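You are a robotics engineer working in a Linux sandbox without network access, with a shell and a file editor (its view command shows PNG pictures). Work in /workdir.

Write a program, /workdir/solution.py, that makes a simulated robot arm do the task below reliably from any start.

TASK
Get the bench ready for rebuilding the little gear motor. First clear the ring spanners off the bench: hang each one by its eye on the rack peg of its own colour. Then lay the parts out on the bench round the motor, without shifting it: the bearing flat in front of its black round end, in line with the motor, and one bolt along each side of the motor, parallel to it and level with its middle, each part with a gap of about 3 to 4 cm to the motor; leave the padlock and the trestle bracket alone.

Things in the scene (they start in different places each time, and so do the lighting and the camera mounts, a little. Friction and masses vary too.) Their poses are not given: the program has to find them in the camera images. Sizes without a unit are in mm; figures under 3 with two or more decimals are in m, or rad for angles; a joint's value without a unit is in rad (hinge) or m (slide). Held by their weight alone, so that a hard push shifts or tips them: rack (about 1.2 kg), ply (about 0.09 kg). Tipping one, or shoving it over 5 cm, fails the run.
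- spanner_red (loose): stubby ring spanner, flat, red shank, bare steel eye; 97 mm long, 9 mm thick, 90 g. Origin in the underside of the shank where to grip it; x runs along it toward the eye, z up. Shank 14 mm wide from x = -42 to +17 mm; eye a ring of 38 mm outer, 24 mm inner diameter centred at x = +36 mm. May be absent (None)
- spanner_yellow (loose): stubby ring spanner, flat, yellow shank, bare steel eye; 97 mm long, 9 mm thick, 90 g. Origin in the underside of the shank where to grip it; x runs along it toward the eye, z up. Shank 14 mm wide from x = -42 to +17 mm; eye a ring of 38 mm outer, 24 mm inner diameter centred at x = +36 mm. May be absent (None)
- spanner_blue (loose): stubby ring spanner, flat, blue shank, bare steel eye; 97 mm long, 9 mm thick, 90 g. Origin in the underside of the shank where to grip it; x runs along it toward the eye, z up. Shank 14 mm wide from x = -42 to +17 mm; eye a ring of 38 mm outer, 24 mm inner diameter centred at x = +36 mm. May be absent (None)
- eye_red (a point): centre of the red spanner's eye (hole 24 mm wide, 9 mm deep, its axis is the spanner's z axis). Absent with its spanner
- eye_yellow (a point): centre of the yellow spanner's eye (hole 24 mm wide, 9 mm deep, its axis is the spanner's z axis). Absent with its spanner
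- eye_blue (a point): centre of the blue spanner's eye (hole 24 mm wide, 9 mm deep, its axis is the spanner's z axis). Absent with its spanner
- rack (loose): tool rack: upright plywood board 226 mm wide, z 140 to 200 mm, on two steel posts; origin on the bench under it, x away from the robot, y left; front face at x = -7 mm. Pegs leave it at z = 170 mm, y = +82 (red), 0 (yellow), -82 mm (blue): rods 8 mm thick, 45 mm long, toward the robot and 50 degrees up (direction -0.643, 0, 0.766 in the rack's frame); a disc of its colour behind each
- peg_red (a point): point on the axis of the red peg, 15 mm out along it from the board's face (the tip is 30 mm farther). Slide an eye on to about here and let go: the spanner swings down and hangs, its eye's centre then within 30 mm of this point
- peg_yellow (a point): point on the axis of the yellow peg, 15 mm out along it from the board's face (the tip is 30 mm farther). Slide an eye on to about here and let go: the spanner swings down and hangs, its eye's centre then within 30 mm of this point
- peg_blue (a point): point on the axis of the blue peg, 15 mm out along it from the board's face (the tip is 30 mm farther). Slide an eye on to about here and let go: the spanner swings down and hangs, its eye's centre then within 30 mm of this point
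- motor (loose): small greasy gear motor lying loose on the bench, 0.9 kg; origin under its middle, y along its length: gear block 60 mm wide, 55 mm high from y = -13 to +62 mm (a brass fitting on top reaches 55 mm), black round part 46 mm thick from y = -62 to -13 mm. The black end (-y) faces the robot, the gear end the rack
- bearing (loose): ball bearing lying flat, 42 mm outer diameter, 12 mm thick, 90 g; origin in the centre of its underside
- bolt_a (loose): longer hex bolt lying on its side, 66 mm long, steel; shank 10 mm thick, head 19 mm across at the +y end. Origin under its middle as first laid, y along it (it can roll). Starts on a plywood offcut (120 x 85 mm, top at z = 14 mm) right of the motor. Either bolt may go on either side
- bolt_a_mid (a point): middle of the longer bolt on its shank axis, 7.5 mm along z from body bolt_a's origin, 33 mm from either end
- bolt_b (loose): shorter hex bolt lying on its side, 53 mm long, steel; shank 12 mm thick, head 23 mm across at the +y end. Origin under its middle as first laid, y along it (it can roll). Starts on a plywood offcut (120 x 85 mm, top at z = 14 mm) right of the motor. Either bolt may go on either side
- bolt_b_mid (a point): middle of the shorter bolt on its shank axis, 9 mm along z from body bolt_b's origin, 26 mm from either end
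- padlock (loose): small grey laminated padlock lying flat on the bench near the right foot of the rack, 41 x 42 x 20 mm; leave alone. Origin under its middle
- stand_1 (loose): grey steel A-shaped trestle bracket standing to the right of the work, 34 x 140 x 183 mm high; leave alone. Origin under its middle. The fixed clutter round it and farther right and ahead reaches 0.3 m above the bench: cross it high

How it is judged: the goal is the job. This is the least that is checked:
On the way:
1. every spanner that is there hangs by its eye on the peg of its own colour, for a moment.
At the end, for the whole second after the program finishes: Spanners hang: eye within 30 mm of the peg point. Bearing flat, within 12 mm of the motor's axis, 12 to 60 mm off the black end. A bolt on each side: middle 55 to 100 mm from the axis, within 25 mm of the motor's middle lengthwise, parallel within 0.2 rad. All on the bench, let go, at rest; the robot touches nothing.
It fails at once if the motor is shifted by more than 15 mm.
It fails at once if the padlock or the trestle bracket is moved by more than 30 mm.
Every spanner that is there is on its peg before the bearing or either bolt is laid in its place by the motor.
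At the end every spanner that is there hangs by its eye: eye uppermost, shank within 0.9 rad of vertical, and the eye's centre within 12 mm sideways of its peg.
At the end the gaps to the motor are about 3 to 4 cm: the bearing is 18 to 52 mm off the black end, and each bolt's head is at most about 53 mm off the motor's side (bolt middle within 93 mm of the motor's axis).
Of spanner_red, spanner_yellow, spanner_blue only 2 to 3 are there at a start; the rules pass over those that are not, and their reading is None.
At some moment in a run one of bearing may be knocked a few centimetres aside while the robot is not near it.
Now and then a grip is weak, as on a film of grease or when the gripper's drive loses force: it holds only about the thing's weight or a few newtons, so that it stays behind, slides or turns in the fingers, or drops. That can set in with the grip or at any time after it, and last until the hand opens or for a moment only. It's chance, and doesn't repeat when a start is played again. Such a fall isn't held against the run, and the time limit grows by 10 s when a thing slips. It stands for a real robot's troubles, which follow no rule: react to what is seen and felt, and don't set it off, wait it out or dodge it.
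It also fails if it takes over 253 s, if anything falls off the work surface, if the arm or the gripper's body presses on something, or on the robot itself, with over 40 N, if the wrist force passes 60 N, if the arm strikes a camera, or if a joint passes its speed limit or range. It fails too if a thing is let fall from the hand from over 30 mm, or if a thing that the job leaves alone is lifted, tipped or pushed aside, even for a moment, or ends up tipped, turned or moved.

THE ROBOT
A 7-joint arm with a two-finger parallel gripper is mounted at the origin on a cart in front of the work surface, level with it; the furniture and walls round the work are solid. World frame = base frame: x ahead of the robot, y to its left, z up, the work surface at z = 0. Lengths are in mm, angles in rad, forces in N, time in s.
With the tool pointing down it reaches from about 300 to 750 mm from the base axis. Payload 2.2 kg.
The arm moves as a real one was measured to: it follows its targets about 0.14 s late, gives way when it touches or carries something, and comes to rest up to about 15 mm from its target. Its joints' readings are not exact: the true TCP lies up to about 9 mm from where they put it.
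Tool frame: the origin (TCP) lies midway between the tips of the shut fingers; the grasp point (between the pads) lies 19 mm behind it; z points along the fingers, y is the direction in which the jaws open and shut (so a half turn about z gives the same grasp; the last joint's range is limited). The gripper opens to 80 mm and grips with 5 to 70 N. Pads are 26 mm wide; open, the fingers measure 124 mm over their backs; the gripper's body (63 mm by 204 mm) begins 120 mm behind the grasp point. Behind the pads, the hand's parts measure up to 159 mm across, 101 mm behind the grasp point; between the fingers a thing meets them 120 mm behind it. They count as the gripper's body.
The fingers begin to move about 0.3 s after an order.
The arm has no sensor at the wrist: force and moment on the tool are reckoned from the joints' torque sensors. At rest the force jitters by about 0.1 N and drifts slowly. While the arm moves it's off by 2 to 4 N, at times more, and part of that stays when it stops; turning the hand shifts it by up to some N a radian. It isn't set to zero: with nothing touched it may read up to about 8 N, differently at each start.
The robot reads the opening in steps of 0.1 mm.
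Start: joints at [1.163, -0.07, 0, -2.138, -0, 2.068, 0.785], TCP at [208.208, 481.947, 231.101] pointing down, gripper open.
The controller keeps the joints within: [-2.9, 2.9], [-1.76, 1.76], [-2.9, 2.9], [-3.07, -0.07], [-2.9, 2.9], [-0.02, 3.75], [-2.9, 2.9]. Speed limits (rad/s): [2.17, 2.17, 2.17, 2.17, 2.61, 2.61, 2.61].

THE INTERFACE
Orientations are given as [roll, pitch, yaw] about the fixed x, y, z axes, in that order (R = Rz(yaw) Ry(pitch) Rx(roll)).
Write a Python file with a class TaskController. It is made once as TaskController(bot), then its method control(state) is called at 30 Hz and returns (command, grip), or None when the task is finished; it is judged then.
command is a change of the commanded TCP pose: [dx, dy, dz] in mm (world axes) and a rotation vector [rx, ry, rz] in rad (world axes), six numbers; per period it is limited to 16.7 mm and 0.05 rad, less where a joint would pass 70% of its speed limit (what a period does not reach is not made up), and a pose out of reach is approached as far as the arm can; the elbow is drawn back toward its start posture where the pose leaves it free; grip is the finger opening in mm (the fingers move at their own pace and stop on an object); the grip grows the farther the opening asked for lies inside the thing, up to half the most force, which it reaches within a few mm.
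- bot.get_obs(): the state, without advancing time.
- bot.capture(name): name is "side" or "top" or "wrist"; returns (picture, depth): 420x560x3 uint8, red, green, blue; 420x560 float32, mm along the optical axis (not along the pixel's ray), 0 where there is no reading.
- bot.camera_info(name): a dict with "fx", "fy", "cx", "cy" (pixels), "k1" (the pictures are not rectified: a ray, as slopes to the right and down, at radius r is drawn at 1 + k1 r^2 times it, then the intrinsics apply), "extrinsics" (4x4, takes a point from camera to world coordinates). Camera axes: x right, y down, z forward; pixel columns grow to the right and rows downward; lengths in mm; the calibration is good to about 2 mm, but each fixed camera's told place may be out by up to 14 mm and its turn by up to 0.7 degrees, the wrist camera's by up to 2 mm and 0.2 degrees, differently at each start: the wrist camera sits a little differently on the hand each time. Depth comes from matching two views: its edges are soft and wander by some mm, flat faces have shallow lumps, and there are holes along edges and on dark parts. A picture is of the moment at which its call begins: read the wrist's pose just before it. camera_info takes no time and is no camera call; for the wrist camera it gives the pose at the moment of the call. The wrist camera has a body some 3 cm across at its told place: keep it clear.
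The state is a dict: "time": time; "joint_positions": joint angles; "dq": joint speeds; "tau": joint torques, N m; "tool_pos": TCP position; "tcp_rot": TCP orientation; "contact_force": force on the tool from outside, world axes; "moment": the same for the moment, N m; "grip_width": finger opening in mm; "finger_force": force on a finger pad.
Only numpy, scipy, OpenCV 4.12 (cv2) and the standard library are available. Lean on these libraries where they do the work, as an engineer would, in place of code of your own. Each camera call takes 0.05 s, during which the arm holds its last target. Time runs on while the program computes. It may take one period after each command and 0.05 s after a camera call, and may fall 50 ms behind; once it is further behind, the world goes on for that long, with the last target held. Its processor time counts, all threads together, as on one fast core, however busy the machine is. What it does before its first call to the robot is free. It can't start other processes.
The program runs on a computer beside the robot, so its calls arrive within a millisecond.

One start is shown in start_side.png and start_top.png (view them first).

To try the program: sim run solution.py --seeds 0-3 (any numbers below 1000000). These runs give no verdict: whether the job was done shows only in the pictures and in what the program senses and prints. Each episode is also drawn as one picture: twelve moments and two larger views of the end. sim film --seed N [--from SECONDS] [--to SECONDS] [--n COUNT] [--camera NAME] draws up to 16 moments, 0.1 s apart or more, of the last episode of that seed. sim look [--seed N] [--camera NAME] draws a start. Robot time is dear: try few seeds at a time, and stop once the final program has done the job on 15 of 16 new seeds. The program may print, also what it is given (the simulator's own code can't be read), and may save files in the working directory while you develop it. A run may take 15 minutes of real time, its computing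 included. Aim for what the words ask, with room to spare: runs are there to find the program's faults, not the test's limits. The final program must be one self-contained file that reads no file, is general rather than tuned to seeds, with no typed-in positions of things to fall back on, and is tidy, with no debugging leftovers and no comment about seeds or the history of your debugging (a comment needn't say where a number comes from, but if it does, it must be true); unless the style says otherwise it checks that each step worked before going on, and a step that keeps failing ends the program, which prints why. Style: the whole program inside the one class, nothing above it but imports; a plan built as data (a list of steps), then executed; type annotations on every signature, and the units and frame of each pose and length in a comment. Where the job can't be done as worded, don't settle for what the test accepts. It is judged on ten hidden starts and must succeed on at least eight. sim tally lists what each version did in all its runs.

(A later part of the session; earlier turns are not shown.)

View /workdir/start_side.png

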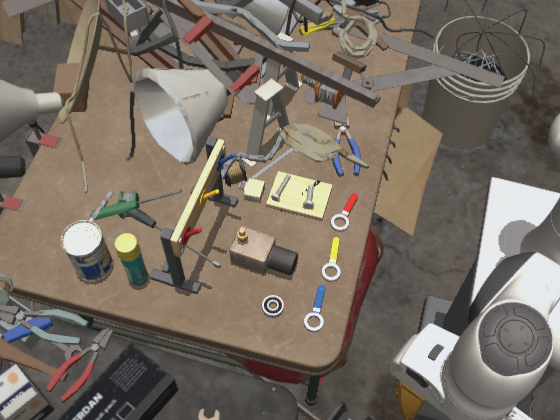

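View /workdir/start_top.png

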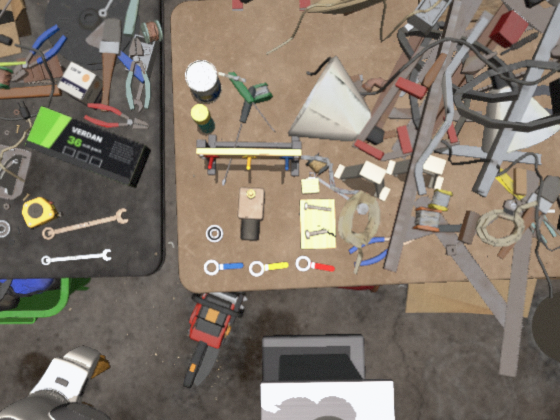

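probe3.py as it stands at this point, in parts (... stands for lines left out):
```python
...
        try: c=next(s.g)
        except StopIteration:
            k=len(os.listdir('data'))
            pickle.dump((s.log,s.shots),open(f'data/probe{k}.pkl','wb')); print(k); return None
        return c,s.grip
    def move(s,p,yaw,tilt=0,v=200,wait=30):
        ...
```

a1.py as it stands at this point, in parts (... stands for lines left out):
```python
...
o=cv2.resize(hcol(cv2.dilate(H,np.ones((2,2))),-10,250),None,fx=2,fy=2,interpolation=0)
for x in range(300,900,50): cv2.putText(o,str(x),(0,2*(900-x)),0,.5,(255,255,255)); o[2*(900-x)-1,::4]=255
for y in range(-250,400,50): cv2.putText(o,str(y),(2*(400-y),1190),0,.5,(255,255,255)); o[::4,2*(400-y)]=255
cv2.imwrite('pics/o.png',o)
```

```bash
cd /workdir; cat > solution.py <<'E'
from __future__ import annotations

from collections import deque
from collections.abc import Generator, Iterator
from dataclasses import dataclass
from itertools import product
from typing import Any

import cv2
import numpy as np
from scipy import ndimage, optimize
from scipy.spatial.transform import Rotation


class TaskController:
    """Hangs the spanners on the rack, then lays the bearing and bolts round the motor.

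    Lengths are in mm, angles in rad, forces in N and times in s throughout.
    The world frame is the base frame as the joint readings give it. Everything is
    measured with the wrist camera, which shares the errors of those readings.

    A *tool pose* is [x, y, z, yaw, pitch, roll] (mm, rad, world frame) with
    R = Rz(yaw) Ry(pitch) Rx(pi + roll); it points down when pitch = roll = 0.
    A *spot* is a thing's [x, y, z of its underside, yaw] (mm, rad, world frame).
    A *thing's frame* has its origin at its spot and x along its length, toward the
    spanner's eye, the bolt's head or the motor's gear end; the rack's x points away
    from the robot. Methods that move the arm are generators of one command per period.
    """

    Motion = Generator[np.ndarray, None, None]

    class StepError(Exception):
        """An attempt at a step did not work."""

    @dataclass
    class View:
        """One wrist picture, as a list of its sound pixels."""
        world: np.ndarray   # (n, 3) points, mm, world frame
        tool: np.ndarray    # (n, 3) the same points, mm, tool frame
        height: np.ndarray  # (n,) mm above the bench
        hsv: np.ndarray     # (n, 3) colours, on OpenCV's scales

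    @dataclass
    class Grasp:
        """A way to hold a thing."""
        name: str
        pose: np.ndarray    # tool pose at the pick, mm and rad, world frame
        spot: np.ndarray    # the thing's spot at the pick, mm and rad, world frame
        width: float        # mm, the thing between the pads
        opening: float      # mm, the fingers on the way down
        plain: bool         # across the shank, with the eye or head toward the camera

    # ---- The things. Shapes are in mm, in the thing's frame, seen from above:
    # ("bar", x from, x to, y from, y to) or ("ring", centre x, inner radius, outer radius).
    COLOURS = ("red", "yellow", "blue")
    HUES = {"red": (0, 9), "yellow": (26, 10), "blue": (108, 12)}  # centre, half range
    SPANNER = [("bar", -42, 18, -7, 7), ("ring", 36, 12, 19)]
    SHANK = [("bar", -38, 5, -5, 5)]
    BOLT_A = [("bar", -33, 26, -5, 5), ("bar", 26, 33, -9, 9)]
    BOLT_B = [("bar", -26, 18, -6, 6), ("bar", 18, 26, -11, 11)]
    # What each looks like: (map layer, shapes, whether the layer must be empty round them).
    LOOKS = {
        "red": [("raised", SPANNER, True), ("red", SHANK, False)],
        "yellow": [("raised", SPANNER, True), ("yellow", SHANK, False)],
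        "blue": [("raised", SPANNER, True), ("blue", SHANK, False)],
        "bolt_a": [("raised", BOLT_A, True), ("grey", BOLT_A, False)],
        "bolt_b": [("raised", BOLT_B, True), ("grey", BOLT_B, False)],
        "bearing": [("raised", [("ring", 0, 7, 21)], True), ("grey", [("ring", 0, 8, 20)], False)],
        "motor": [("tall", [("bar", -13, 62, -30, 30), ("bar", -62, -13, -22, 22)], True)],
        "rack": [("board", [("bar", -7, 7, -113, 113)], True),
                 ("red", [("bar", -33, -12, 80, 84)], False),
                 ("blue", [("bar", -33, -12, -84, -80)], False)],
    }
    # Loose things, mm, thing's frame: x from, x to, half width, height of the top at the origin.
    SIZES = {"spanner": (-42, 55, 19, 9), "bearing": (-21, 21, 21, 12),
             "bolt_a": (-33, 33, 10, 12.5), "bolt_b": (-26, 26, 12, 15)}
    # Where to hold them: x (mm, thing's frame), width there (mm), tool yaws against
    # the thing's x (rad), and a cost. The first entry's first yaw is the plain hold.
    HOLDS = {
        "spanner": [(1, 14, (0.0,), 0), (1, 14, (np.pi,), 4), (-14, 14, (0.0, np.pi), 5),
                    (36, 38, (0.0, 0.45, -0.45, 0.9, -0.9, 2.25, -2.25, 2.7, -2.7, np.pi), 6)],
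        "bearing": [(0, 42, tuple(np.arange(12) * np.pi / 6), 0)],
        "bolt_a": [(3, 10, (0.0, np.pi), 0), (-12, 10, (0.0, np.pi), 4),
                   (0, 66, (np.pi / 2, -np.pi / 2), 6)],
        "bolt_b": [(1, 12, (0.0, np.pi), 0), (-10, 12, (0.0, np.pi), 4),
                   (0, 53, (np.pi / 2, -np.pi / 2), 6)],
    }
    EYE_RADIUS = 15.5                               # mm, middle of the eye's rim
    PEG_BASE = {"red": (-7, 82, 170), "yellow": (-7, 0, 170), "blue": (-7, -82, 170)}  # mm, rack frame
    PEG_AXIS = np.array([-0.643, 0.0, 0.766])       # unit vector, rack frame
    PEG_ACROSS = np.array([0.766, 0.0, 0.643])      # unit vector square to it, rack frame
    PEG_LENGTH = 45.0                               # mm
    HANG_SLOPE = 0.74                               # rad, the spanner's rise as it goes on
    GAP = 35.0                                      # mm, wanted between a part and the motor
    MOTOR_END, MOTOR_SIDE = 62.0, 30.0              # mm from the motor's middle
    PART_RADIUS = {"bearing": 21.0, "bolt_a": 7.0, "bolt_b": 8.5}  # mm; bolts: between shank and head
    LAY_TOLERANCE = (5.0, 8.0, 0.1)                 # mm in the gap or off the axis, mm lengthwise, rad

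    # ---- The robot.
    PERIOD = 1 / 30                                 # s
    LAG = 5                                         # periods by which the arm follows its target
    YAW_MIDDLE, YAW_RANGE = 0.785, 2.6              # rad; usable tool yaw, against the arm's bearing
    # Boxes round the hand behind the fingers: centre and half size, mm, tool frame.
    HAND = np.array([[0, 0, -130, 22, 80, 10], [0, 0, -180, 32, 102, 41],
                     [62, 15, -190, 36, 22, 22], [0, 0, -320, 55, 55, 100]], np.float32)
    # Tool poses (mm, rad, world frame) from which the camera covers the bench within reach.
    SURVEY = np.array([[530, 200, 250, np.pi / 2, 0, 0], [520, 20, 220, np.pi / 2, 0, 0]])
    ATTEMPTS = 5                                    # per step

    def __init__(self, bot: Any) -> None:
        self.bot = bot
        self.state: dict[str, Any] = {}
        self.target = np.zeros(6)                   # tool pose asked for, mm and rad, world frame
        self.trail: deque[np.ndarray] = deque(maxlen=self.LAG)  # the latest such poses
        self.opening = 80.0                         # mm, finger opening asked for
        self.held: TaskController.Grasp | None = None
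        self.rays: np.ndarray | None = None         # each pixel's ray at unit depth, camera frame
        self.cloud = np.zeros((0, 3), np.float32)   # obstacle points, mm, world frame
        self.bench = np.zeros(3)                    # bench z = bench . (x, y, 1), mm, world frame
        self.spots: dict[str, np.ndarray] = {}      # where each thing was last seen
        self.first_spots: dict[str, np.ndarray] = {}  # and where it lay at the start
        self.sides: dict[str, int] = {}             # each bolt's side of the motor: +1 left, -1 right
        self.patterns = {name: [self._pattern(*term) for term in terms]
                         for name, terms in self.LOOKS.items()}
        self.program = self._run()

    def control(self, state: dict[str, Any]) -> tuple[np.ndarray, float] | None:
        self.state = state
        command = next(self.program, None)
        return None if command is None else (command, self.opening)

    # ------------------------------------------------------------------ the plan

    def _run(self) -> Motion:
        roll, pitch, yaw = self.state["tcp_rot"]
        self.target = np.r_[self.state["tool_pos"], yaw, pitch, self._wrap(roll - np.pi)]
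        self.trail.append(self.target)
        try:
            yield from self._execute([("survey", "bench")])
            yield from self._execute(self._plan())
            print("Done: the spanners hang and the parts lie round the motor.")
        except self.StepError as error:
            print(f"Stopped: {error}")

    def _plan(self) -> list[tuple[str, str]]:
        """The job as (action, subject) steps. The bearing may lie where a bolt belongs."""
        near, far = sorted(("bolt_a", "bolt_b"), key=self._reach)
        self.sides = {near: 1, far: -1}
        return [*(("hang", colour) for colour in self.COLOURS if colour in self.spots),
                ("inspect_rack", "spanners"),
                ("lay", "bearing"), ("lay", near), ("lay", far),
                ("inspect_layout", "parts")]

    def _execute(self, plan: list[tuple[str, str]]) -> Motion:
        actions = {"survey": self._survey, "hang": self._hang, "lay": self._lay,
                   "inspect_rack": self._inspect_rack, "inspect_layout": self._inspect_layout}
        for action, subject in plan:
            for attempt in range(1, self.ATTEMPTS + 1):
                try:
                    if attempt > 1:
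                        yield from self._recover()
                    yield from actions[action](subject)
                    break
                except self.StepError as error:
                    print(f"{self.state['time']:.1f} s, {action} {subject}, attempt {attempt}: {error}")
            else:
                yield from self._recover()
                raise self.StepError(f"'{action} {subject}' failed {self.ATTEMPTS} times")

    # ------------------------------------------------------------------ the steps

    def _survey(self, subject: str) -> Motion:
        """Find everything, and note where it lies."""
        self.spots = yield from self._search(tuple(self.LOOKS))
        missing = [name for name in self.LOOKS if name not in self.spots and name not in self.COLOURS]
        if sum(colour in self.spots for colour in self.COLOURS) < 2:
            missing.append("two spanners")
        if missing:
            raise self.StepError(f"not found on the {subject}: {', '.join(missing)}")
        self.first_spots = dict(self.spots)

    def _hang(self, colour: str) -> Motion:
        """Pick a spanner up, slide its eye over its peg, let go and see that it hangs."""
        if colour not in self.spots:
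            yield from self._travel(self._rack_viewpoint(colour))
            if self._hangs(self._look(), colour):
                return
        yield from self._pick(colour)
        if not self.held.plain:
            yield from self._put_back()
            yield from self._pick(colour)
        if not self.held.plain:
            raise self.StepError("no room for a hold that the spanner can be hung with")

        eye, slope = self._eye_in_hand(self._look())
        tip = self._on_rack(np.add(self.PEG_BASE[colour], self.PEG_LENGTH * self.PEG_AXIS))
        yield from self._travel(self._eye_pose(tip, 22, -36, eye, slope))
        yield from self._settle(2.0)
        view = self._look()
        eye, slope = self._eye_in_hand(view)
        tip = self._peg_tip(view, tip, colour)

        clear = self._eye_pose(tip, 16, -1, eye, slope)
        yield from self._move(clear, 120)
        yield from self._settle(1.0)
        eye_now, _ = self._eye_in_hand(self._look())
        if np.linalg.norm(eye_now - eye) > 3:
            raise self.StepError("the spanner is moving in the fingers")
        yield from self._move(self._eye_pose(tip, -19, -3, eye_now, slope), 50, guard=7.0)
        yield from self._settle(1.5, 0.4)
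        if not self._threaded(self._look(), tip):
            yield from self._move(clear, 80)
            raise self.StepError("the eye did not go over the peg")

        yield from self._release(36)
        yield from self._wait(0.3)
        yield from self._move(self._shifted(self.target, (-25, 0, -45)), 150)
        yield from self._move(self._rack_viewpoint(colour))
        yield from self._wait(0.3)
        if not self._hangs(self._look(), colour):
            raise self.StepError("the spanner does not hang on its peg")

    def _inspect_rack(self, subject: str) -> Motion:
        """See that the spanners all hang and none is left on the bench; hang any that is."""
        yield from self._travel(self._rack_viewpoint("yellow"))
        view = self._look()
        undone = [colour for colour in self.COLOURS if not self._hangs(view, colour)]
        left = yield from self._search(tuple(undone))
        self.spots.update(left)
        self.first_spots = left | self.first_spots
        undone = [colour for colour in undone if colour in self.first_spots]
        yield from self._execute([("hang", colour) for colour in undone])

    def _lay(self, name: str) -> Motion:
        """Lay a part in its place by the motor, and see that it lies there."""
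        yield from self._pick(name)
        yield from self._put(self._place(name))
        yield from self._view_layout((name,))
        fault = self._fault(name)
        if fault:
            raise self.StepError(fault)

    def _inspect_layout(self, subject: str) -> Motion:
        """See the parts all in place at once; lay again any that has been disturbed."""
        parts = tuple(self.PART_RADIUS)
        for _ in range(self.ATTEMPTS):
            yield from self._view_layout(parts)
            faults = {name: fault for name in parts if (fault := self._fault(name))}
            if not faults:
                return
            print(f"{self.state['time']:.1f} s, laying again: {'; '.join(faults.values())}")
            yield from self._execute([("lay", name) for name in faults])
        raise self.StepError(f"the {subject} do not stay in place")

    def _recover(self) -> Motion:
        """After a failed attempt: get the hand empty and clear of things."""
        self.target = np.r_[self.state["tool_pos"], self.target[3:]]
        yield from self._wait(0.4, watch=False)
        if self.held and self.state["grip_width"] < 4:
            self.held = None
        if self.held:
            yield from self._put_back()
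        elif self._spare([self.target], self.cloud) < 10:
            yield from self._move(self._shifted(self.target, (0, 0, -50)))

    # ------------------------------------------------------------------ picking and putting

    def _pick(self, name: str) -> Motion:
        """Find a thing, look at it from close by, grip it and lift it a little."""
        if name not in self.spots:
            self.spots.update((yield from self._search((name,))))
        if name not in self.spots:
            raise self.StepError("it is nowhere to be seen")
        spot = self.spots.pop(name)
        for _ in range(3):
            grasp = self._choose_grasp(name, spot)
            self.opening = max(grasp.opening, 50.0)
            yield from self._travel(self._shifted(grasp.pose, (-20, 0, -75)))
            yield from self._wait(0.25)
            expected, spot = spot, self._find(self._look(), (name,), spot[:2], 130).get(name)
            if spot is None:
                raise self.StepError("it is no longer where it was")
            if np.linalg.norm(spot[:2] - expected[:2]) < 20:
                break
        grasp = self._choose_grasp(name, spot)
        self.opening = grasp.opening
        yield from self._travel(self._shifted(grasp.pose, (0, 0, -24)), 150)
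        yield from self._settle(1.2)
        yield from self._lower(grasp.pose)
        if self.state["tool_pos"][2] > grasp.pose[2] + 4:
            raise self.StepError("the fingers landed on something")
        yield from self._grip(0.0)
        width = self.state["grip_width"]
        if not grasp.width - 5 < width < grasp.width + 12:
            yield from self._grip(grasp.opening)
            raise self.StepError(f"the fingers closed to {width:.1f} mm, not {grasp.width:.0f} mm")
        grasp.pose = np.r_[self.state["tool_pos"], grasp.pose[3:]]
        self.held = grasp
        self.cloud = self.cloud[self._load_distance(self.cloud, grasp.pose) > 5]
        yield from self._move(self._shifted(self.target, (0, 0, -24)), 100)

    def _choose_grasp(self, name: str, spot: np.ndarray) -> Grasp:
        """The most upright hold on a thing at `spot` that leaves the hand room."""
        options = []
        for index, (x, width, turns, cost) in enumerate(self.HOLDS[self._kind(name)]):
            rolls = (0.0, 0.12, -0.12, 0.24, -0.24) if width < 20 else (0.0,)
            for turn, pitch, roll, slack in product(turns, (0.0, 0.25, -0.25, 0.5, -0.5, 0.75, -0.75),
                                                    rolls, (18.0, 10.0)):
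                opening = min(width + slack, 80.0)
                # A leaning hand is raised so that its lowest corner still clears the ground.
                lift = 1.2 + 13 * abs(np.sin(pitch)) + opening / 2 * abs(np.sin(roll))
                point = spot[:3] + [x * np.cos(spot[3]), x * np.sin(spot[3]), lift]
                yaw = self._usable_yaw(spot[3] + turn, point)
                if yaw is not None:
                    plain = index == 0 and turn == 0 and abs(pitch) < 0.3
                    price = cost + 8 * abs(pitch) + 8 * abs(roll) + 12 / slack + 0.3 * abs(yaw - np.pi / 2)
                    options.append((price, len(options), self.Grasp(
                        name, np.r_[point, yaw, pitch, roll], spot, width, opening, plain)))
        near = np.linalg.norm(self.cloud[:, :2] - spot[:2], axis=1) < 330
        cloud = self.cloud[near & (self.cloud[:, 2] > spot[2] + 5)]
        best, best_spare = None, -4.0
        for _, _, grasp in sorted(options):
            poses = [self._shifted(grasp.pose, (0, 0, -back)) for back in (0, 12, 35, 70)]
            spare = self._spare(poses, cloud, grasp.opening, best_spare)
            if spare > best_spare:
                best, best_spare = grasp, spare
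            if spare >= 0:
                break
        if best is None:
            raise self.StepError("no room for the hand round it")
        return best

    def _put(self, spot: np.ndarray) -> Motion:
        """Set the held thing down at `spot`, either way round if it has no way round."""
        grasp = self.held
        turns = {"spanner": [0.0], "bearing": np.arange(12) * np.pi / 6}.get(self._kind(grasp.name), [0.0, np.pi])
        opening = min(grasp.width + 14, 80.0)
        options = []
        for turn, roll in product(turns, {grasp.pose[5], 0.0}):
            angle = spot[3] + turn - grasp.spot[3]
            point = spot[:3] + Rotation.from_euler("z", angle).apply(grasp.pose[:3] - grasp.spot[:3])
            yaw = self._usable_yaw(grasp.pose[3] + angle, point)
            if yaw is not None:
                pose = np.r_[point, yaw, grasp.pose[4], roll]
                spare = self._spare([pose, self._shifted(pose, (0, 0, -40))], self.cloud, opening)
                options.append((abs(yaw - self.target[3]) + abs(roll - grasp.pose[5]) - min(spare, 8.0),
                                len(options), spare, pose))
        if not options:
            raise self.StepError("the wrist cannot turn it that way")
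        _, _, spare, pose = min(options)
        if spare < -8:
            raise self.StepError("there is no room to put it down")
        yield from self._travel(pose + [0, 0, 22, 0, 0, 0])
        yield from self._settle(1.2)
        yield from self._lower(pose - [0, 0, 1, 0, 0, 0])
        yield from self._release(opening)
        self.spots[grasp.name] = spot
        yield from self._move(self._shifted(self.target, (0, 0, -40)), 150)

    def _put_back(self) -> Motion:
        """Lay the held thing on free bench near where it lay at the start, to grip it afresh."""
        first = self.first_spots[self.held.name]
        spots = [first + [dx, dy, 0, 0] for dx in (0, 15) for dy in (0, -25, 25, -50, 50, -100, 100)]
        x_from, x_to, _, _ = self.SIZES[self._kind(self.held.name)]
        for spot in spots:
            local = Rotation.from_euler("z", -spot[3]).apply(self.cloud - spot[:3])
            inside = (local[:, 0] > x_from - 5) & (local[:, 0] < x_to + 5) & (np.abs(local[:, 1]) < 28)
            if np.count_nonzero(inside & (local[:, 2] > 5)) < 5:
                yield from self._put(spot)
                return
        yield from self._put(first)

    def _lower(self, pose: np.ndarray) -> Motion:
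        """Go slowly down to a tool pose, or as far as the first touch."""
        if (yield from self._move(pose, 45, guard=4.0)):
            self.target = np.r_[self.target[:2], self.state["tool_pos"][2] + 0.5, self.target[3:]]
        yield from self._settle(0.8, 0.5)

    def _release(self, opening: float) -> Motion:
        self.held = None
        yield from self._grip(opening)

    # ------------------------------------------------------------------ the layout

    def _place(self, name: str) -> np.ndarray:
        """The spot (mm, rad, world frame) at which a part belongs."""
        motor = self.spots["motor"]
        x, y = motor[:2] + Rotation.from_euler("z", motor[3]).apply(self._place_by_motor(name))[:2]
        return np.array([x, y, self.bench @ [x, y, 1], motor[3]])

    def _place_by_motor(self, name: str) -> np.ndarray:
        """The point (mm, motor's frame) at which a part's middle belongs."""
        distance = self.GAP + self.PART_RADIUS[name]
        if name == "bearing":
            return np.array([-self.MOTOR_END - distance, 0, 0])
        return np.array([0, self.sides[name] * (self.MOTOR_SIDE + distance), 0])

    def _view_layout(self, names: tuple[str, ...]) -> Motion:
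        """Measure the motor and the named parts in one picture."""
        motor = self.spots["motor"]
        self.opening = 80.0
        yield from self._travel(np.r_[motor[:3] + [-45, -50, 140], np.pi / 2, 0, 0])
        yield from self._wait(0.3)
        found = self._find(self._look(), ("motor", *names), motor[:2], 200)
        if "motor" not in found:
            raise self.StepError("the motor is not to be seen")
        for name in names:
            self.spots.pop(name, None)
        self.spots.update(found)

    def _fault(self, name: str) -> str:
        """What is wrong with how a part lies; empty if nothing is."""
        if name not in self.spots:
            return f"{name} is not by the motor"
        spot, motor = self.spots[name], self.spots["motor"]
        along, across, up = Rotation.from_euler("z", -motor[3]).apply(spot[:3] - self._place(name)[:3])
        gap, lengthwise, angle = self.LAY_TOLERANCE
        if name == "bearing":
            lengthwise, skew = gap, 0.0
        else:
            skew = self._wrap(2 * (spot[3] - motor[3])) / 2
        if abs(along) < lengthwise and abs(across) < gap and abs(up) < 4 and abs(skew) < angle:
            return ""
        return f"{name} is off by {along:.0f} mm along, {across:.0f} mm across, {up:.0f} mm up and {skew:.2f} rad"

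    # ------------------------------------------------------------------ the rack

    def _on_rack(self, point: np.ndarray) -> np.ndarray:
        """A point (mm) taken from the rack's frame to the world frame."""
        rack = self.spots["rack"]
        return rack[:3] + Rotation.from_euler("z", rack[3]).apply(point)

    def _peg_axes(self) -> np.ndarray:
        """Rows: up and across the pegs, to their left, out along them (unit vectors, world frame)."""
        return Rotation.from_euler("z", self.spots["rack"][3]).apply([self.PEG_ACROSS, [0, 1, 0], self.PEG_AXIS])

    def _rack_viewpoint(self, colour: str) -> np.ndarray:
        """A tool pose (mm, rad, world frame) that shows the pegs and what hangs on one."""
        point = self._on_rack(np.add(self.PEG_BASE[colour], (-135, 0, -10)))
        return np.r_[point, self.spots["rack"][3], -self.HANG_SLOPE, 0]

    def _eye_pose(self, tip: np.ndarray, out: float, up: float, eye: np.ndarray, slope: float) -> np.ndarray:
        """The tool pose (mm, rad, world frame) that holds the eye square to a peg, `out` mm
        beyond its `tip` (mm, world frame) and `up` mm across it. The `eye` (mm) and the
        spanner's `slope` (rad) are in the tool frame."""
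        pitch = np.clip(slope - self.HANG_SLOPE, -0.9, -0.3)
        pose = np.r_[tip + np.array([up, 0, out]) @ self._peg_axes(), self.spots["rack"][3], pitch, 0]
        return self._shifted(pose, -eye)

    def _eye_in_hand(self, view: View) -> tuple[np.ndarray, float]:
        """The held spanner's eye centre (mm, tool frame) and its rise toward the camera (rad)."""
        x, y, z = view.tool.T
        points = view.tool[(x > 17) & (np.hypot(x, z) < 72) & (np.abs(y) < 23) & (np.abs(z + 6) < 3 + 0.5 * x)
                           & (view.height > 14)]
        if len(points) < 300:
            raise self.StepError("the spanner has slipped or turned in the fingers")
        start = np.r_[np.median(points, axis=0), 0.0]
        fit = optimize.least_squares(self._rim_misses, start, loss="cauchy", args=(points[::3],))
        misses = fit.fun.reshape(2, -1)
        centre, slope = fit.x[:3], fit.x[3]
        on_rim = (np.abs(misses[0]) < 2) & (np.abs(misses[1]) < 1.5)
        around = np.arctan2(*(points[::3][on_rim] - centre)[:, :2].T)
        sectors = np.count_nonzero(np.histogram(around, 12, (-np.pi, np.pi))[0] > 2)
        if sectors < 9 or not -0.35 < slope < 0.5 or not 27 < centre[0] < 55:
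            raise self.StepError("the spanner has slipped or turned in the fingers")
        return centre + 4.5 * np.array([np.sin(slope), 0, np.cos(slope)]), slope

    def _rim_misses(self, rim: np.ndarray, points: np.ndarray) -> np.ndarray:
        """How far (mm) points miss the top of a `rim` [x, y, z, rise] (mm, rad, tool frame):
        first off its plane, then off its circle."""
        local = Rotation.from_euler("y", -rim[3]).apply(points - rim[:3])
        return np.r_[local[:, 2], (np.hypot(local[:, 0], local[:, 1]) - self.EYE_RADIUS) / 3]

    def _peg_tip(self, view: View, guess: np.ndarray, colour: str) -> np.ndarray:
        """A peg's tip (mm, world frame), seen end on near `guess` (mm, world frame)."""
        axes = self._peg_axes()
        local = (view.world[self._coloured(view.hsv, colour)] - guess) @ axes.T
        local = local[(np.hypot(local[:, 0], local[:, 1]) < 16) & (np.abs(local[:, 2]) < 16)]
        if len(local) < 20:
            raise self.StepError("the peg is not to be seen")
        end = np.percentile(local[:, 2], 95)
        return guess + np.r_[local[local[:, 2] > end - 8, :2].mean(axis=0), end] @ axes

    def _threaded(self, view: View, tip: np.ndarray) -> bool:
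        """Whether the held spanner's rim lies round the peg, well below its `tip` (mm, world frame)."""
        local = (view.world - tip) @ self._peg_axes().T
        radius = np.hypot(local[:, 0] + 3, local[:, 1])
        rim = local[(radius > 11) & (radius < 20) & (local[:, 0] < 3) & (local[:, 2] > -24), 2]
        return len(rim) > 100 and np.percentile(rim, 80) < -5

    def _hangs(self, view: View, colour: str) -> bool:
        """Whether a shank of this colour hangs below the peg of this colour."""
        peg = self._on_rack(self.PEG_BASE[colour])
        points = view.world[self._coloured(view.hsv, colour)]
        x, y, z = Rotation.from_euler("z", -self.spots["rack"][3]).apply(points - peg).T
        return np.count_nonzero((x > -50) & (x < 15) & (np.abs(y) < 25) & (z > -70) & (z < -28)) > 60

    # ------------------------------------------------------------------ seeing

    def _look(self) -> View:
        """Take a wrist picture, and bring the bench plane and the obstacle cloud up to date."""
        state, camera = self.bot.get_obs(), self.bot.camera_info("wrist")
        picture, depth = self.bot.capture("wrist")
        if self.rays is None:
            matrix = np.array([[camera["fx"], 0, camera["cx"]], [0, camera["fy"], camera["cy"]], [0, 0, 1]])
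            pixels = np.indices(depth.shape, np.float32)[::-1].reshape(2, -1).T
            slopes = cv2.undistortPoints(pixels[:, None].copy(), matrix, np.array([camera["k1"], 0, 0, 0]))
            self.rays = cv2.convertPointsToHomogeneous(slopes).reshape(*depth.shape, 3)
        depth = cv2.medianBlur(depth, 3)
        mount = np.asarray(camera["extrinsics"], np.float32)
        world = (self.rays * depth[..., None]) @ mount[:3, :3].T + mount[:3, 3]
        turn = Rotation.from_euler("xyz", state["tcp_rot"]).as_matrix().astype(np.float32)
        tool = (world - np.float32(state["tool_pos"])) @ turn
        fingers = (depth > 0) & (self._finger_distance(tool, state["grip_width"]) < 4)
        step = cv2.morphologyEx(depth, cv2.MORPH_GRADIENT, np.ones((3, 3)))
        sound = (depth > 0) & (step < 0.045 * depth) & (cv2.dilate(np.uint8(fingers), np.ones((7, 7))) == 0)
        world, tool = world[sound], tool[sound]

        self._fit_bench(world[::23])
        height = world[:, 2] - world[:, :2] @ self.bench[:2] - self.bench[2]
        fresh = height > 5
        if self.held:
            fresh &= np.linalg.norm(tool, axis=1) > 85
        self._update_cloud(world[fresh], np.where(sound, depth, 0), camera)
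        return self.View(world, tool, height, cv2.cvtColor(picture, cv2.COLOR_RGB2HSV)[sound])

    def _fit_bench(self, points: np.ndarray) -> None:
        """Fit the bench plane to the commonest level among `points` (mm, world frame)."""
        terms = np.c_[points[:, :2], np.ones(len(points))]
        heights = points[:, 2] - terms @ self.bench
        counts, edges = np.histogram(heights, 20, (-20, 20))
        heights -= edges[np.argmax(counts)] + 1
        for band in (4.0, 2.5, 2.0):
            flat = np.abs(heights) < band
            if np.count_nonzero(flat) < 300:
                return
            self.bench = np.linalg.lstsq(terms[flat], points[flat, 2], rcond=None)[0]
            heights = points[:, 2] - terms @ self.bench

    def _update_cloud(self, points: np.ndarray, depth: np.ndarray, camera: dict[str, Any]) -> None:
        """Replace the obstacles in sight by `points` (mm, world frame), one per 4 mm cube."""
        mount = np.asarray(camera["extrinsics"])
        local = (self.cloud - mount[:3, 3]) @ mount[:3, :3]
        slopes = local[:, :2] / np.maximum(local[:, 2:], 1)
        squared = np.minimum((slopes ** 2).sum(axis=1, keepdims=True), 2)
        u, v = (slopes * (1 + camera["k1"] * squared) * [camera["fx"], camera["fy"]] + [camera["cx"], camera["cy"]]).T
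        seen = ndimage.map_coordinates(cv2.dilate(depth, np.ones((3, 3))), [v, u], order=0)
        hidden = (seen == 0) | (local[:, 2] > seen + 6)
        points = np.vstack([points[::2], self.cloud[hidden]])
        points = points[np.hypot(points[:, 0], points[:, 1]) < 850]
        _, first = np.unique(np.floor(points / 4).astype(np.int64) @ [1, 1 << 12, 1 << 24], return_index=True)
        self.cloud = points[first]

    def _search(self, names: tuple[str, ...]) -> Generator[np.ndarray, None, dict[str, np.ndarray]]:
        """Look the whole bench over for the named things; returns the spots of those found."""
        found: dict[str, np.ndarray] = {}
        if not names:
            return found
        self.opening = 0.0
        for pose in self.SURVEY:
            yield from self._travel(pose)
            yield from self._wait(0.25)
            view = self._look()
            wanted = tuple(name for name in names if name not in found)
            found |= self._find(view, wanted, pose[:2] + [20, 20], 210)
            if len(found) == len(names) and len(self.spots) > 0:
                break
        return found

    def _find(self, view: View, names: tuple[str, ...], centre: np.ndarray, reach: int) -> dict[str, np.ndarray]:
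        """The spots of those named things that lie within `reach` mm of `centre` (mm, world frame)."""
        corner = np.asarray(centre) - reach
        low = self._layers(view, corner, 2 * reach, -8, 100)
        found = {}
        for name in names:
            layers = self._layers(view, corner, 2 * reach, 140, 215) if name == "rack" else low
            score, place = self._match(layers, name)
            if name.startswith("bolt"):
                # The bolts look alike: pass over a place that the other one fits better.
                rival = "bolt_b" if name == "bolt_a" else "bolt_a"
                if self._refine(layers, rival, place)[0] > score:
                    layers = layers | {"raised": layers["raised"].copy()}
                    ends = np.int32(place[:2] + np.outer([-27, 27], [np.cos(place[2]), np.sin(place[2])]))
                    cv2.line(layers["raised"], ends[0], ends[1], 0, 24)
                    score, place = self._match(layers, name)
            if score > 0.55:
                x, y = corner + place[:2]
                ground = self.bench @ [x, y, 1] + self._rest_height(layers, name, place)
                found[name] = np.array([x, y, ground, self._wrap(place[2])])
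        return found

    def _layers(self, view: View, corner: np.ndarray, size: int, bottom: float, top: float) -> dict[str, np.ndarray]:
        """Maps from above of what lies between two heights (mm above the bench). They are indexed
        [y, x] in cells of 1 mm from `corner` (mm, world frame) and are `size` mm square."""
        cells = np.rint(view.world[:, :2] - corner).astype(int)
        chosen = np.flatnonzero((cells >= 0).all(axis=1) & (cells < size).all(axis=1)
                                & (view.height > bottom) & (view.height < top))
        chosen = chosen[np.argsort(view.height[chosen])]
        pixel = np.full((size, size), -1)
        pixel[cells[chosen, 1], cells[chosen, 0]] = chosen
        distance, nearest = ndimage.distance_transform_edt(pixel < 0, return_indices=True)
        pixel, known = pixel[tuple(nearest)], distance < 2.5
        height, hsv = np.float32(view.height[pixel]), view.hsv[pixel]
        smooth = np.uint8(np.clip(2 * cv2.blur(height, (3, 3)) + 0.5, 0, 255))
        ground = cv2.morphologyEx(smooth, cv2.MORPH_OPEN, cv2.getStructuringElement(cv2.MORPH_ELLIPSE, (35, 35))) / 2
        grey = (hsv[..., 1] < 60) | (hsv[..., 2] < 60)
        masks = {"raised": (height - ground > 5) | (grey & (height > 5) & (height < 11)), "grey": grey,
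                 "tall": height > 28, "board": height > 190}
        masks |= {colour: self._coloured(hsv, colour) for colour in self.COLOURS}
        layers = {key: cv2.GaussianBlur(np.float32(mask & known), (0, 0), 1.0) for key, mask in masks.items()}
        return layers | {"height": height, "ground": ground}

    def _coloured(self, hsv: np.ndarray, colour: str) -> np.ndarray:
        hue, spread = self.HUES[colour]
        off = np.abs((hsv[..., 0].astype(int) - hue + 90) % 180 - 90)
        return (off <= spread) & (hsv[..., 1] > 120) & (hsv[..., 2] > 30)

    def _pattern(self, layer: str, shapes: list[tuple], isolated: bool) -> tuple[str, np.ndarray, np.ndarray]:
        """Sample points (mm, thing's frame) and weights that sum to 1 over a layer showing the shapes."""
        y, x = np.mgrid[-130:130, -130:130] + 0.5
        inside = np.zeros(x.shape, bool)
        for kind, *size in shapes:
            if kind == "bar":
                inside |= (x > size[0]) & (x < size[1]) & (y > size[2]) & (y < size[3])
            else:
                radius = np.hypot(x - size[0], y)
                inside |= (radius > size[1]) & (radius < size[2])
        weights = inside / inside.sum()
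        if isolated:
            distance = ndimage.distance_transform_edt(~inside)
            # Only the rim of a broad shape tells its outline.
            inside &= ndimage.distance_transform_edt(inside) < 8
            border = (distance > 1) & (distance <= 6)
            weights = inside / inside.sum() - border / border.sum()
        used = weights != 0
        return layer, np.c_[x[used], y[used]], weights[used]

    def _match(self, layers: dict[str, np.ndarray], name: str) -> tuple[float, np.ndarray]:
        """The best score for a thing, and its [x, y, yaw] there (mm, rad, map frame)."""
        cell = 3  # mm
        patterns = self.patterns[name]
        coarse = {layer: cv2.blur(layers[layer], (cell, cell))[::cell, ::cell] for layer, _, _ in patterns}
        yaws = {"bearing": [0.0], "rack": np.arange(-0.4, 0.41, 0.04)}.get(name, np.arange(48) * np.pi / 24)
        peaks = []
        for yaw in yaws:
            scores = 1.0
            for layer, points, weights in patterns:
                cells = np.rint(points @ self._turn(yaw).T / cell).astype(int)
                half = np.abs(cells).max()
                kernel = np.zeros((2 * half + 1, 2 * half + 1), np.float32)
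                np.add.at(kernel, (cells[:, 1] + half, cells[:, 0] + half), weights)
                scores = scores * np.maximum(cv2.filter2D(coarse[layer], -1, kernel, borderType=cv2.BORDER_CONSTANT), 0)
            _, score, _, (x, y) = cv2.minMaxLoc(scores)
            peaks.append((score, cell * x, cell * y, yaw))
        return self._refine(layers, name, np.array(max(peaks)[1:]))

    def _refine(self, layers: dict[str, np.ndarray], name: str, place: np.ndarray) -> tuple[float, np.ndarray]:
        """The best score for a thing near `place`, and its [x, y, yaw] there (mm, rad, map frame)."""
        simplex = place + np.vstack([np.zeros(3), np.diag([2.5, 2.5, 0.05])])
        fit = optimize.minimize(self._mismatch, place, (layers, name), "Nelder-Mead",
                                options={"initial_simplex": simplex, "xatol": 0.1, "fatol": 3e-4, "maxfev": 120})
        return -fit.fun, fit.x

    def _mismatch(self, place: np.ndarray, layers: dict[str, np.ndarray], name: str) -> float:
        """Minus the score of a thing at `place` ([x, y, yaw], mm and rad, map frame)."""
        terms = [max(weights @ self._sample(layers[layer], points, place), 0.0)
                 for layer, points, weights in self.patterns[name]]
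        return -terms[0] * float(np.prod(terms[1:])) ** 0.4

    def _sample(self, layer: np.ndarray, points: np.ndarray, place: np.ndarray) -> np.ndarray:
        """A layer's values under `points` (mm, thing's frame) with the thing at `place` (map frame)."""
        return ndimage.map_coordinates(layer, (points @ self._turn(place[2]).T + place[:2]).T[::-1], order=1)

    def _rest_height(self, layers: dict[str, np.ndarray], name: str, place: np.ndarray) -> float:
        """How high (mm) above the bench a thing's underside is at its origin."""
        if self._kind(name) not in self.SIZES:
            return 0.0
        _, points, weights = self.patterns[name][0]
        middle = points[(weights > 0) & (np.abs(points[:, 0]) < 10)]
        top = np.percentile(self._sample(layers["height"], middle, place), 80)
        ground = np.median(self._sample(layers["ground"], middle, place))
        underside = top - self.SIZES[self._kind(name)][3]
        if underside > ground + 3 or underside < ground - 5:  # it lies across something or against it
            return max(underside, 0.0)
        return ground if ground > 3 else 0.0

    # ------------------------------------------------------------------ keeping clear

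    def _spare(self, poses: list[np.ndarray], cloud: np.ndarray, opening: float | None = None,
               give_up: float = -np.inf, loaded: bool = False) -> float:
        """The least room (mm) that the hand has at these tool poses, beyond a margin of 3 mm
        round the fingers and 12 mm round the rest. Stops once it is down to `give_up` mm."""
        opening = self.state["grip_width"] if opening is None else opening
        spare = 100.0
        for pose in poses:
            local = (cloud - np.float32(pose[:3])) @ np.float32(self._rotation(pose).as_matrix())
            near = (np.abs(local[:, 0]) < 140) & (np.abs(local[:, 1]) < 150) & (local[:, 2] < 60)
            local = local[near]
            spare = self._finger_distance(local, opening).min(initial=spare + 3) - 3
            behind = local[local[:, 2] < -70].T
            for box in self.HAND:
                outside = np.abs(behind - box[:3, None]) - box[3:, None]
                spare = outside.max(axis=0).min(initial=spare + 12) - 12
            if loaded:
                spare = self._load_distance(cloud[near], pose).min(initial=spare)
            if spare <= give_up:
                break
        return float(spare)

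    @staticmethod
    def _finger_distance(points: np.ndarray, opening: float) -> np.ndarray:
        """Roughly how far (mm) `points` (mm, tool frame) lie outside the two wedge-shaped fingers."""
        x, y, back = np.abs(points[..., 0]), np.abs(points[..., 1]) - opening / 2, -points[..., 2]
        thickness = np.clip(2 + 0.43 * back, 2, 40)
        return np.maximum.reduce([x - 13, -y, 0.92 * (y - thickness), -back, back - 135])

    def _load_distance(self, points: np.ndarray, pose: np.ndarray) -> np.ndarray:
        """Roughly how far (mm) `points` (mm, world frame) lie outside the held thing at a tool pose."""
        grasp = self.held
        x_from, x_to, half_width, top = self.SIZES[self._kind(grasp.name)]
        at_pick = (self._rotation(grasp.pose) * self._rotation(pose).inv()).apply(points - pose[:3]) + grasp.pose[:3]
        x, y, z = Rotation.from_euler("z", -grasp.spot[3]).apply(at_pick - grasp.spot[:3]).T
        return np.maximum.reduce([x_from - x, x - x_to, np.abs(y) - half_width, 3 - z, z - top - 4])

    def _routes(self, start: np.ndarray, goal: np.ndarray) -> Iterator[list[np.ndarray]]:
        """Ways (lists of tool poses) from `start` to `goal`: straight, then round or over things."""
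        yield [goal]
        for rise in (0, 25, 50, 80, 120, 180, 250):
            level = max(start[2], goal[2], min(start[2], goal[2]) + rise)  # mm, world frame
            up, over = np.r_[start[:2], level, start[3:]], np.r_[goal[:2], level, goal[3:]]
            yield [up, over, goal]
            for retreat in (0, 50, 110):
                x = min(start[0], goal[0]) - retreat  # mm, world frame
                if x > 400:
                    yield [up, np.r_[x, up[1:]], np.r_[x, over[1:]], over, goal]

    def _travel(self, goal: np.ndarray, speed: float = 330) -> Motion:
        """Go to a tool pose by the first route that keeps clear of the obstacle cloud."""
        opening, loaded = max(self.opening, self.state["grip_width"]), self.held is not None
        ends = self._spare([self.target, goal], self.cloud, opening, loaded=loaded)
        needed = min(14.0, ends - 3)  # mm
        for route in self._routes(self.target, goal):
            poses = [pose for a, b in zip([self.target, *route], route)
                     for pose in np.linspace(a, b, int(self._span(a, b) / 18) + 2)[1:]]
            if self._spare(poses, self.cloud, opening, needed, loaded) > needed:
                for pose in route:
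                    yield from self._move(pose, speed)
                return
        raise self.StepError("there is no clear way there")

    # ------------------------------------------------------------------ moving

    def _move(self, goal: np.ndarray, speed: float = 330, guard: float | None = None) -> Generator[np.ndarray, None, bool]:
        """Go smoothly and straight to a tool pose, at up to `speed` mm/s. With a `guard`,
        stop and return True once the fingers are pushed back by that many N."""
        start, span = self.target, self._span(self.target, goal)
        if span < 0.5:
            return False
        periods = int(max(1.5 * span / speed, np.sqrt(span / 250)) / self.PERIOD) + 1
        direction = (goal - start)[:3] / span
        force = np.array(self.state["contact_force"])
        for share in np.linspace(0, 1, periods + 1)[1:]:
            yield self._command(start + (goal - start) * share ** 2 * (3 - 2 * share))
            change = self.state["contact_force"] - force
            if guard is not None and -change @ direction > guard:
                return True
            if np.linalg.norm(change) > 30:
                raise self.StepError("the hand ran into something")
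        return False

    def _settle(self, tolerance: float, limit: float = 1.5) -> Motion:
        """Hold still until the TCP stays within `tolerance` mm of its target, for at most `limit` s."""
        steady = 0
        for _ in range(round(limit / self.PERIOD)):
            yield self._command(self.target)
            steady = steady + 1 if np.linalg.norm(self.state["tool_pos"] - self.target[:3]) < tolerance else 0
            if steady >= 3:
                return

    def _wait(self, duration: float, watch: bool = True) -> Motion:
        for _ in range(round(duration / self.PERIOD)):
            yield self._command(self.target, watch)

    def _grip(self, opening: float) -> Motion:
        """Ask for a finger opening (mm) and wait until the fingers have stopped."""
        self.opening = opening
        yield from self._wait(0.4)
        for _ in range(15):
            width = self.state["grip_width"]
            yield from self._wait(0.1)
            if abs(self.state["grip_width"] - width) < 0.4:
                return

    def _command(self, pose: np.ndarray, watch: bool = True) -> np.ndarray:
        """The command that advances the target to a tool pose and works off the arm's standing error."""
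        if watch and self.held and self.state["grip_width"] < 4:
            raise self.StepError("it slipped out of the fingers")
        due = self.trail[0]
        actual = Rotation.from_euler("xyz", self.state["tcp_rot"])
        error = np.r_[due[:3] - self.state["tool_pos"], (self._rotation(due) * actual.inv()).as_rotvec()]
        step = np.r_[pose[:3] - self.target[:3], (self._rotation(pose) * self._rotation(self.target).inv()).as_rotvec()]
        self.target = pose
        self.trail.append(pose)
        limit = np.repeat([8.0, 0.05], 3)  # mm, rad
        return step + 0.09 * np.clip(error, -limit, limit)

    # ------------------------------------------------------------------ geometry

    def _kind(self, name: str) -> str:
        return "spanner" if name in self.COLOURS else name

    def _reach(self, name: str) -> float:
        """How far (mm) a thing lies from the base axis."""
        return float(np.hypot(*self.spots[name][:2]))

    def _usable_yaw(self, yaw: float, point: np.ndarray) -> float | None:
        """This tool yaw (rad) as the last joint reaches it at `point` (mm, world frame), if it does."""
        middle = np.arctan2(point[1], point[0]) + self.YAW_MIDDLE
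        offset = self._wrap(yaw - middle)
        return middle + offset if abs(offset) < self.YAW_RANGE else None

    def _shifted(self, pose: np.ndarray, offset: Any) -> np.ndarray:
        """A tool pose moved by `offset` (mm, tool frame)."""
        return np.r_[pose[:3] + self._rotation(pose).apply(offset), pose[3:]]

    @staticmethod
    def _span(a: np.ndarray, b: np.ndarray) -> float:
        """The length (mm) of a move between two tool poses, a turn counting as its sweep."""
        return float(max(np.linalg.norm(b[:3] - a[:3]), np.linalg.norm((b[3:] - a[3:]) * [240, 450, 450])))

    @staticmethod
    def _rotation(pose: np.ndarray) -> Rotation:
        return Rotation.from_euler("xyz", [np.pi + pose[5], pose[4], pose[3]])

    @staticmethod
    def _turn(angle: float) -> np.ndarray:
        return np.array([[np.cos(angle), -np.sin(angle)], [np.sin(angle), np.cos(angle)]])

    @staticmethod
    def _wrap(angle: float) -> float:
        return (angle + np.pi) % (2 * np.pi) - np.pi
E
cat > off.py <<'E'
import pickle,sys,time,numpy as np,cv2
from solution import TaskController as T
np.set_printoptions(suppress=True,precision=2,linewidth=200)
class Bot:
    def get_obs(s): return s.s[3]
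    def camera_info(s,n): return s.s[2]
    def capture(s,n): return s.s[0],s.s[1]
class D(T):
    def _match(s,l,n):
        r=super()._match(l,n); s.sc.append(f'{n}:{r[0]:.2f}'); 
        if n!='rack': s.l=l
        return r
if __name__=='__main__':
  ims=[]
  for k in range(9,18):
    log,sh=pickle.load(open(f'data/probe{k}.pkl','rb'))
    b=Bot(); c=D(b)
    for j in (0,1):
        b.s=sh[j]; c.state=sh[j][3]; t=time.process_time(); v=c._look(); t1=time.process_time(); c.sc=[]
        f=c._find(v,tuple(c.LOOKS),c.SURVEY[j][:2]+20,210)
        print(k,j,f'{t1-t:.2f} {time.process_time()-t1:.2f}',len(c.cloud),' '.join(c.sc))
        print('      ',*[f'{n}{s.round(2)}' for n,s in f.items()])
        l=c.l; im=np.dstack([l['grey'],l['raised'],l['red']+l['yellow']+l['blue']])
        if k<13: ims.append(np.uint8(np.clip(im,0,1)*255))
  cv2.imwrite('pics/o.png',np.vstack([np.hstack(ims[::2]),np.hstack(ims[1::2])]))
E
OMP_NUM_THREADS=1 OPENBLAS_NUM_THREADS=1 python3 off.py
```

View /workdir/pics/o.png

```text
9 0 0.08 1.47 5253 red:0.00 yellow:0.83 blue:0.83 bolt_a:0.46 bolt_a:0.34 bolt_b:0.47 bearing:0.88 motor:0.84 rack:0.74
       yellow[444.68 116.38   2.13   1.43] blue[440.11 238.45   1.62   1.53] bearing[527.93 257.11   2.14   0.04] motor[563.6  187.68   2.66   0.06] rack[687.68 160.03   3.6   -0.08]
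9 1 0.05 1.37 9223 red:0.00 yellow:0.85 blue:0.45 bolt_a:0.79 bolt_b:0.81 bearing:0.39 motor:0.74 rack:0.00
       yellow[442.79 115.32   1.03   1.44] bolt_a[512.91  12.22  15.53   1.73] bolt_b[567.49   3.52  15.87   1.57] motor[561.92 184.14   1.24   0.04]
10 0 0.07 1.42 5040 red:0.86 yellow:0.00 blue:0.86 bolt_a:0.45 bolt_b:0.51 bearing:0.88 motor:0.80 rack:0.76
       red[443.5  231.5    2.57   1.57] blue[438.06 122.77   2.97   1.49] bearing[521.23 261.41   3.08   0.04] motor[550.09 177.94   3.66  -0.11] rack[675.82 160.61   4.76   0.01]
10 1 0.05 1.40 9104 red:0.67 yellow:0.85 blue:0.85 bolt_a:0.82 bolt_b:0.83 bearing:0.46 motor:0.89 rack:0.00
       red[441.04 193.33   1.41  -1.6 ] yellow[433.86   9.69   2.56   1.75] blue[436.68 122.1    1.84   1.48] bolt_a[510.52   4.13  16.59   1.47] bolt_b[564.31  12.39  16.89   1.34] motor[548.65 175.39   2.22  -0.09]
11 0 0.07 1.58 5006 red:0.85 yellow:0.00 blue:0.86 bolt_a:0.41 bolt_a:0.30 bolt_b:0.46 bearing:0.86 motor:0.84 rack:0.30
       red[438.5  229.52   1.11   1.57] blue[434.92 124.15   1.51   1.47] bearing[533.57 261.31   1.81   0.04] motor[552.95 176.86   2.32  -0.04]
11 1 0.05 1.36 9087 red:0.70 yellow:0.00 blue:0.82 bolt_a:0.63 bolt_b:0.68 bearing:0.46 motor:0.87 rack:0.00
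       red[437.04 194.47  -0.02  -1.58] blue[433.5  123.37   0.43   1.48] bolt_a[738.73 120.99  11.19  -1.52] bolt_b[739.24 113.68  11.24  -1.53] motor[551.96 174.33   0.96  -0.02]
12 0 0.07 1.60 5205 red:0.87 yellow:0.00 blue:0.83 bolt_a:0.45 bolt_a:0.35 bolt_b:0.49 bearing:0.88 motor:0.82 rack:0.76
       red[438.9  122.83   1.01   1.43] blue[437.32 235.33   0.62   1.43] bearing[531.93 253.07   1.61   0.13] motor[560.57 183.15   2.16  -0.15] rack[680.08 160.77   3.57  -0.07]
12 1 0.04 1.63 9264 red:0.84 yellow:0.86 blue:0.53 bolt_a:0.79 bolt_b:0.80 bearing:0.45 motor:0.88 rack:0.00
       red[437.93 121.63   0.01   1.43] yellow[445.2    8.52   0.73   1.62] bolt_a[510.37   3.88  14.88   1.33] bolt_b[572.9   11.39  15.94   1.68] motor[559.16 180.61   0.83  -0.12]
13 0 0.07 1.68 5032 red:0.76 yellow:0.00 blue:0.84 bolt_a:0.41 bolt_a:0.33 bolt_b:0.48 bearing:0.88 motor:0.84 rack:0.73
       red[443.54 120.44  -0.85   1.57] blue[442.86 230.73  -1.33   1.74] bearing[521.06 260.54  -0.77   0.04] motor[552.9  189.83  -0.18  -0.04] rack[678.62 166.93   1.04  -0.05]
13 1 0.04 1.37 9035 red:0.85 yellow:0.00 blue:0.57 bolt_a:0.64 bolt_b:0.80 bearing:0.47 motor:0.77 rack:0.00
       red[442.08 118.6   -1.92   1.59] blue[443.53 190.49  -2.39  -1.61] bolt_a[688.8   13.58  48.17  -1.68] bolt_b[511.5   16.41  12.78   1.57] motor[550.9  186.64  -1.57  -0.06]
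14 0 0.05 1.09 5049 red:0.00 yellow:0.77 blue:0.84 bolt_a:0.46 bolt_a:0.32 bolt_b:0.46 bearing:0.87 motor:0.82 rack:0.76
       yellow[446.5  123.21   0.42   1.57] blue[446.82 232.2    0.08   1.64] bearing[517.54 260.59   0.68   0.05] motor[558.62 180.77   1.34  -0.15] rack[690.73 161.49   2.7    0.04]
14 1 0.03 0.94 8837 red:0.00 yellow:0.85 blue:0.63 bolt_a:0.78 bolt_b:0.74 bearing:0.45 motor:0.88 rack:0.00
       yellow[445.1  121.59  -0.51   1.58] blue[446.32 193.2   -0.9   -1.61] bolt_a[742.5  177.42   9.32   1.57] bolt_b[742.   184.49   6.72  -1.55] motor[557.42 178.66   0.11  -0.14]
15 0 0.05 1.02 5082 red:0.86 yellow:0.00 blue:0.84 bolt_a:0.35 bolt_a:0.40 bolt_b:0.49 bearing:0.88 motor:0.81 rack:0.77
       red[431.89 126.64   3.04   1.7 ] blue[442.73 231.36   2.67   1.53] bearing[524.85 259.45   3.25   0.09] motor[566.45 181.77   3.95  -0.05] rack[685.72 163.5    5.04  -0.02]
15 1 0.03 0.91 9065 red:0.86 yellow:0.86 blue:0.56 bolt_a:0.78 bolt_b:0.81 bearing:0.45 motor:0.87 rack:0.00
       red[430.66 125.83   1.87   1.72] yellow[430.82   4.62   2.69   1.68] blue[435.71 195.61   1.43  -1.85] bolt_a[567.33   9.15  17.1    1.64] bolt_b[512.32   5.17  16.75   1.52] motor[565.57 179.6    2.44  -0.05]
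16 0 0.05 0.91 5025 red:0.86 yellow:0.00 blue:0.84 bolt_a:0.39 bolt_b:0.46 bearing:0.89 motor:0.81 rack:0.73
       red[443.57 234.07   0.04   1.47] blue[434.96 120.81   0.56   1.77] bearing[514.62 250.28   0.69   0.01] motor[553.94 187.08   1.42   0.08] rack[686.96 182.71   2.81  -0.05]
16 1 0.03 0.91 8953 red:0.60 yellow:0.85 blue:0.85 bolt_a:0.79 bolt_b:0.80 bearing:0.48 motor:0.74 rack:0.00
       red[434.11 190.7   -1.15  -1.79] yellow[444.31   9.85   0.3    1.59] blue[433.28 120.43  -0.63   1.77] bolt_a[511.5   11.54  14.38   1.57] bolt_b[565.78   2.62  14.92   1.72] motor[552.17 184.58  -0.08   0.08]
17 0 0.04 1.23 5074 red:0.84 yellow:0.04 blue:0.83 bolt_a:0.40 bolt_a:0.30 bolt_b:0.48 bearing:0.89 motor:0.82 rack:0.74
       red[433.63 234.86   0.85   1.46] blue[434.24 119.1    1.3    1.63] bearing[520.51 250.49   1.76   0.  ] motor[564.13 176.44   2.54  -0.05] rack[680.45 185.43   3.82   0.04]
17 1 0.03 1.04 9197 red:0.60 yellow:0.87 blue:0.87 bolt_a:0.61 bolt_b:0.78 bearing:0.47 motor:0.86 rack:0.00
       red[430.47 189.51  -0.17  -1.57] yellow[433.6    8.24   0.99   1.54] blue[432.93 117.81   0.3    1.63] bolt_a[633.58 -17.12   3.13  -2.21] bolt_b[506.36  11.77  15.19   1.26] motor[563.   173.8    1.23  -0.03]
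```

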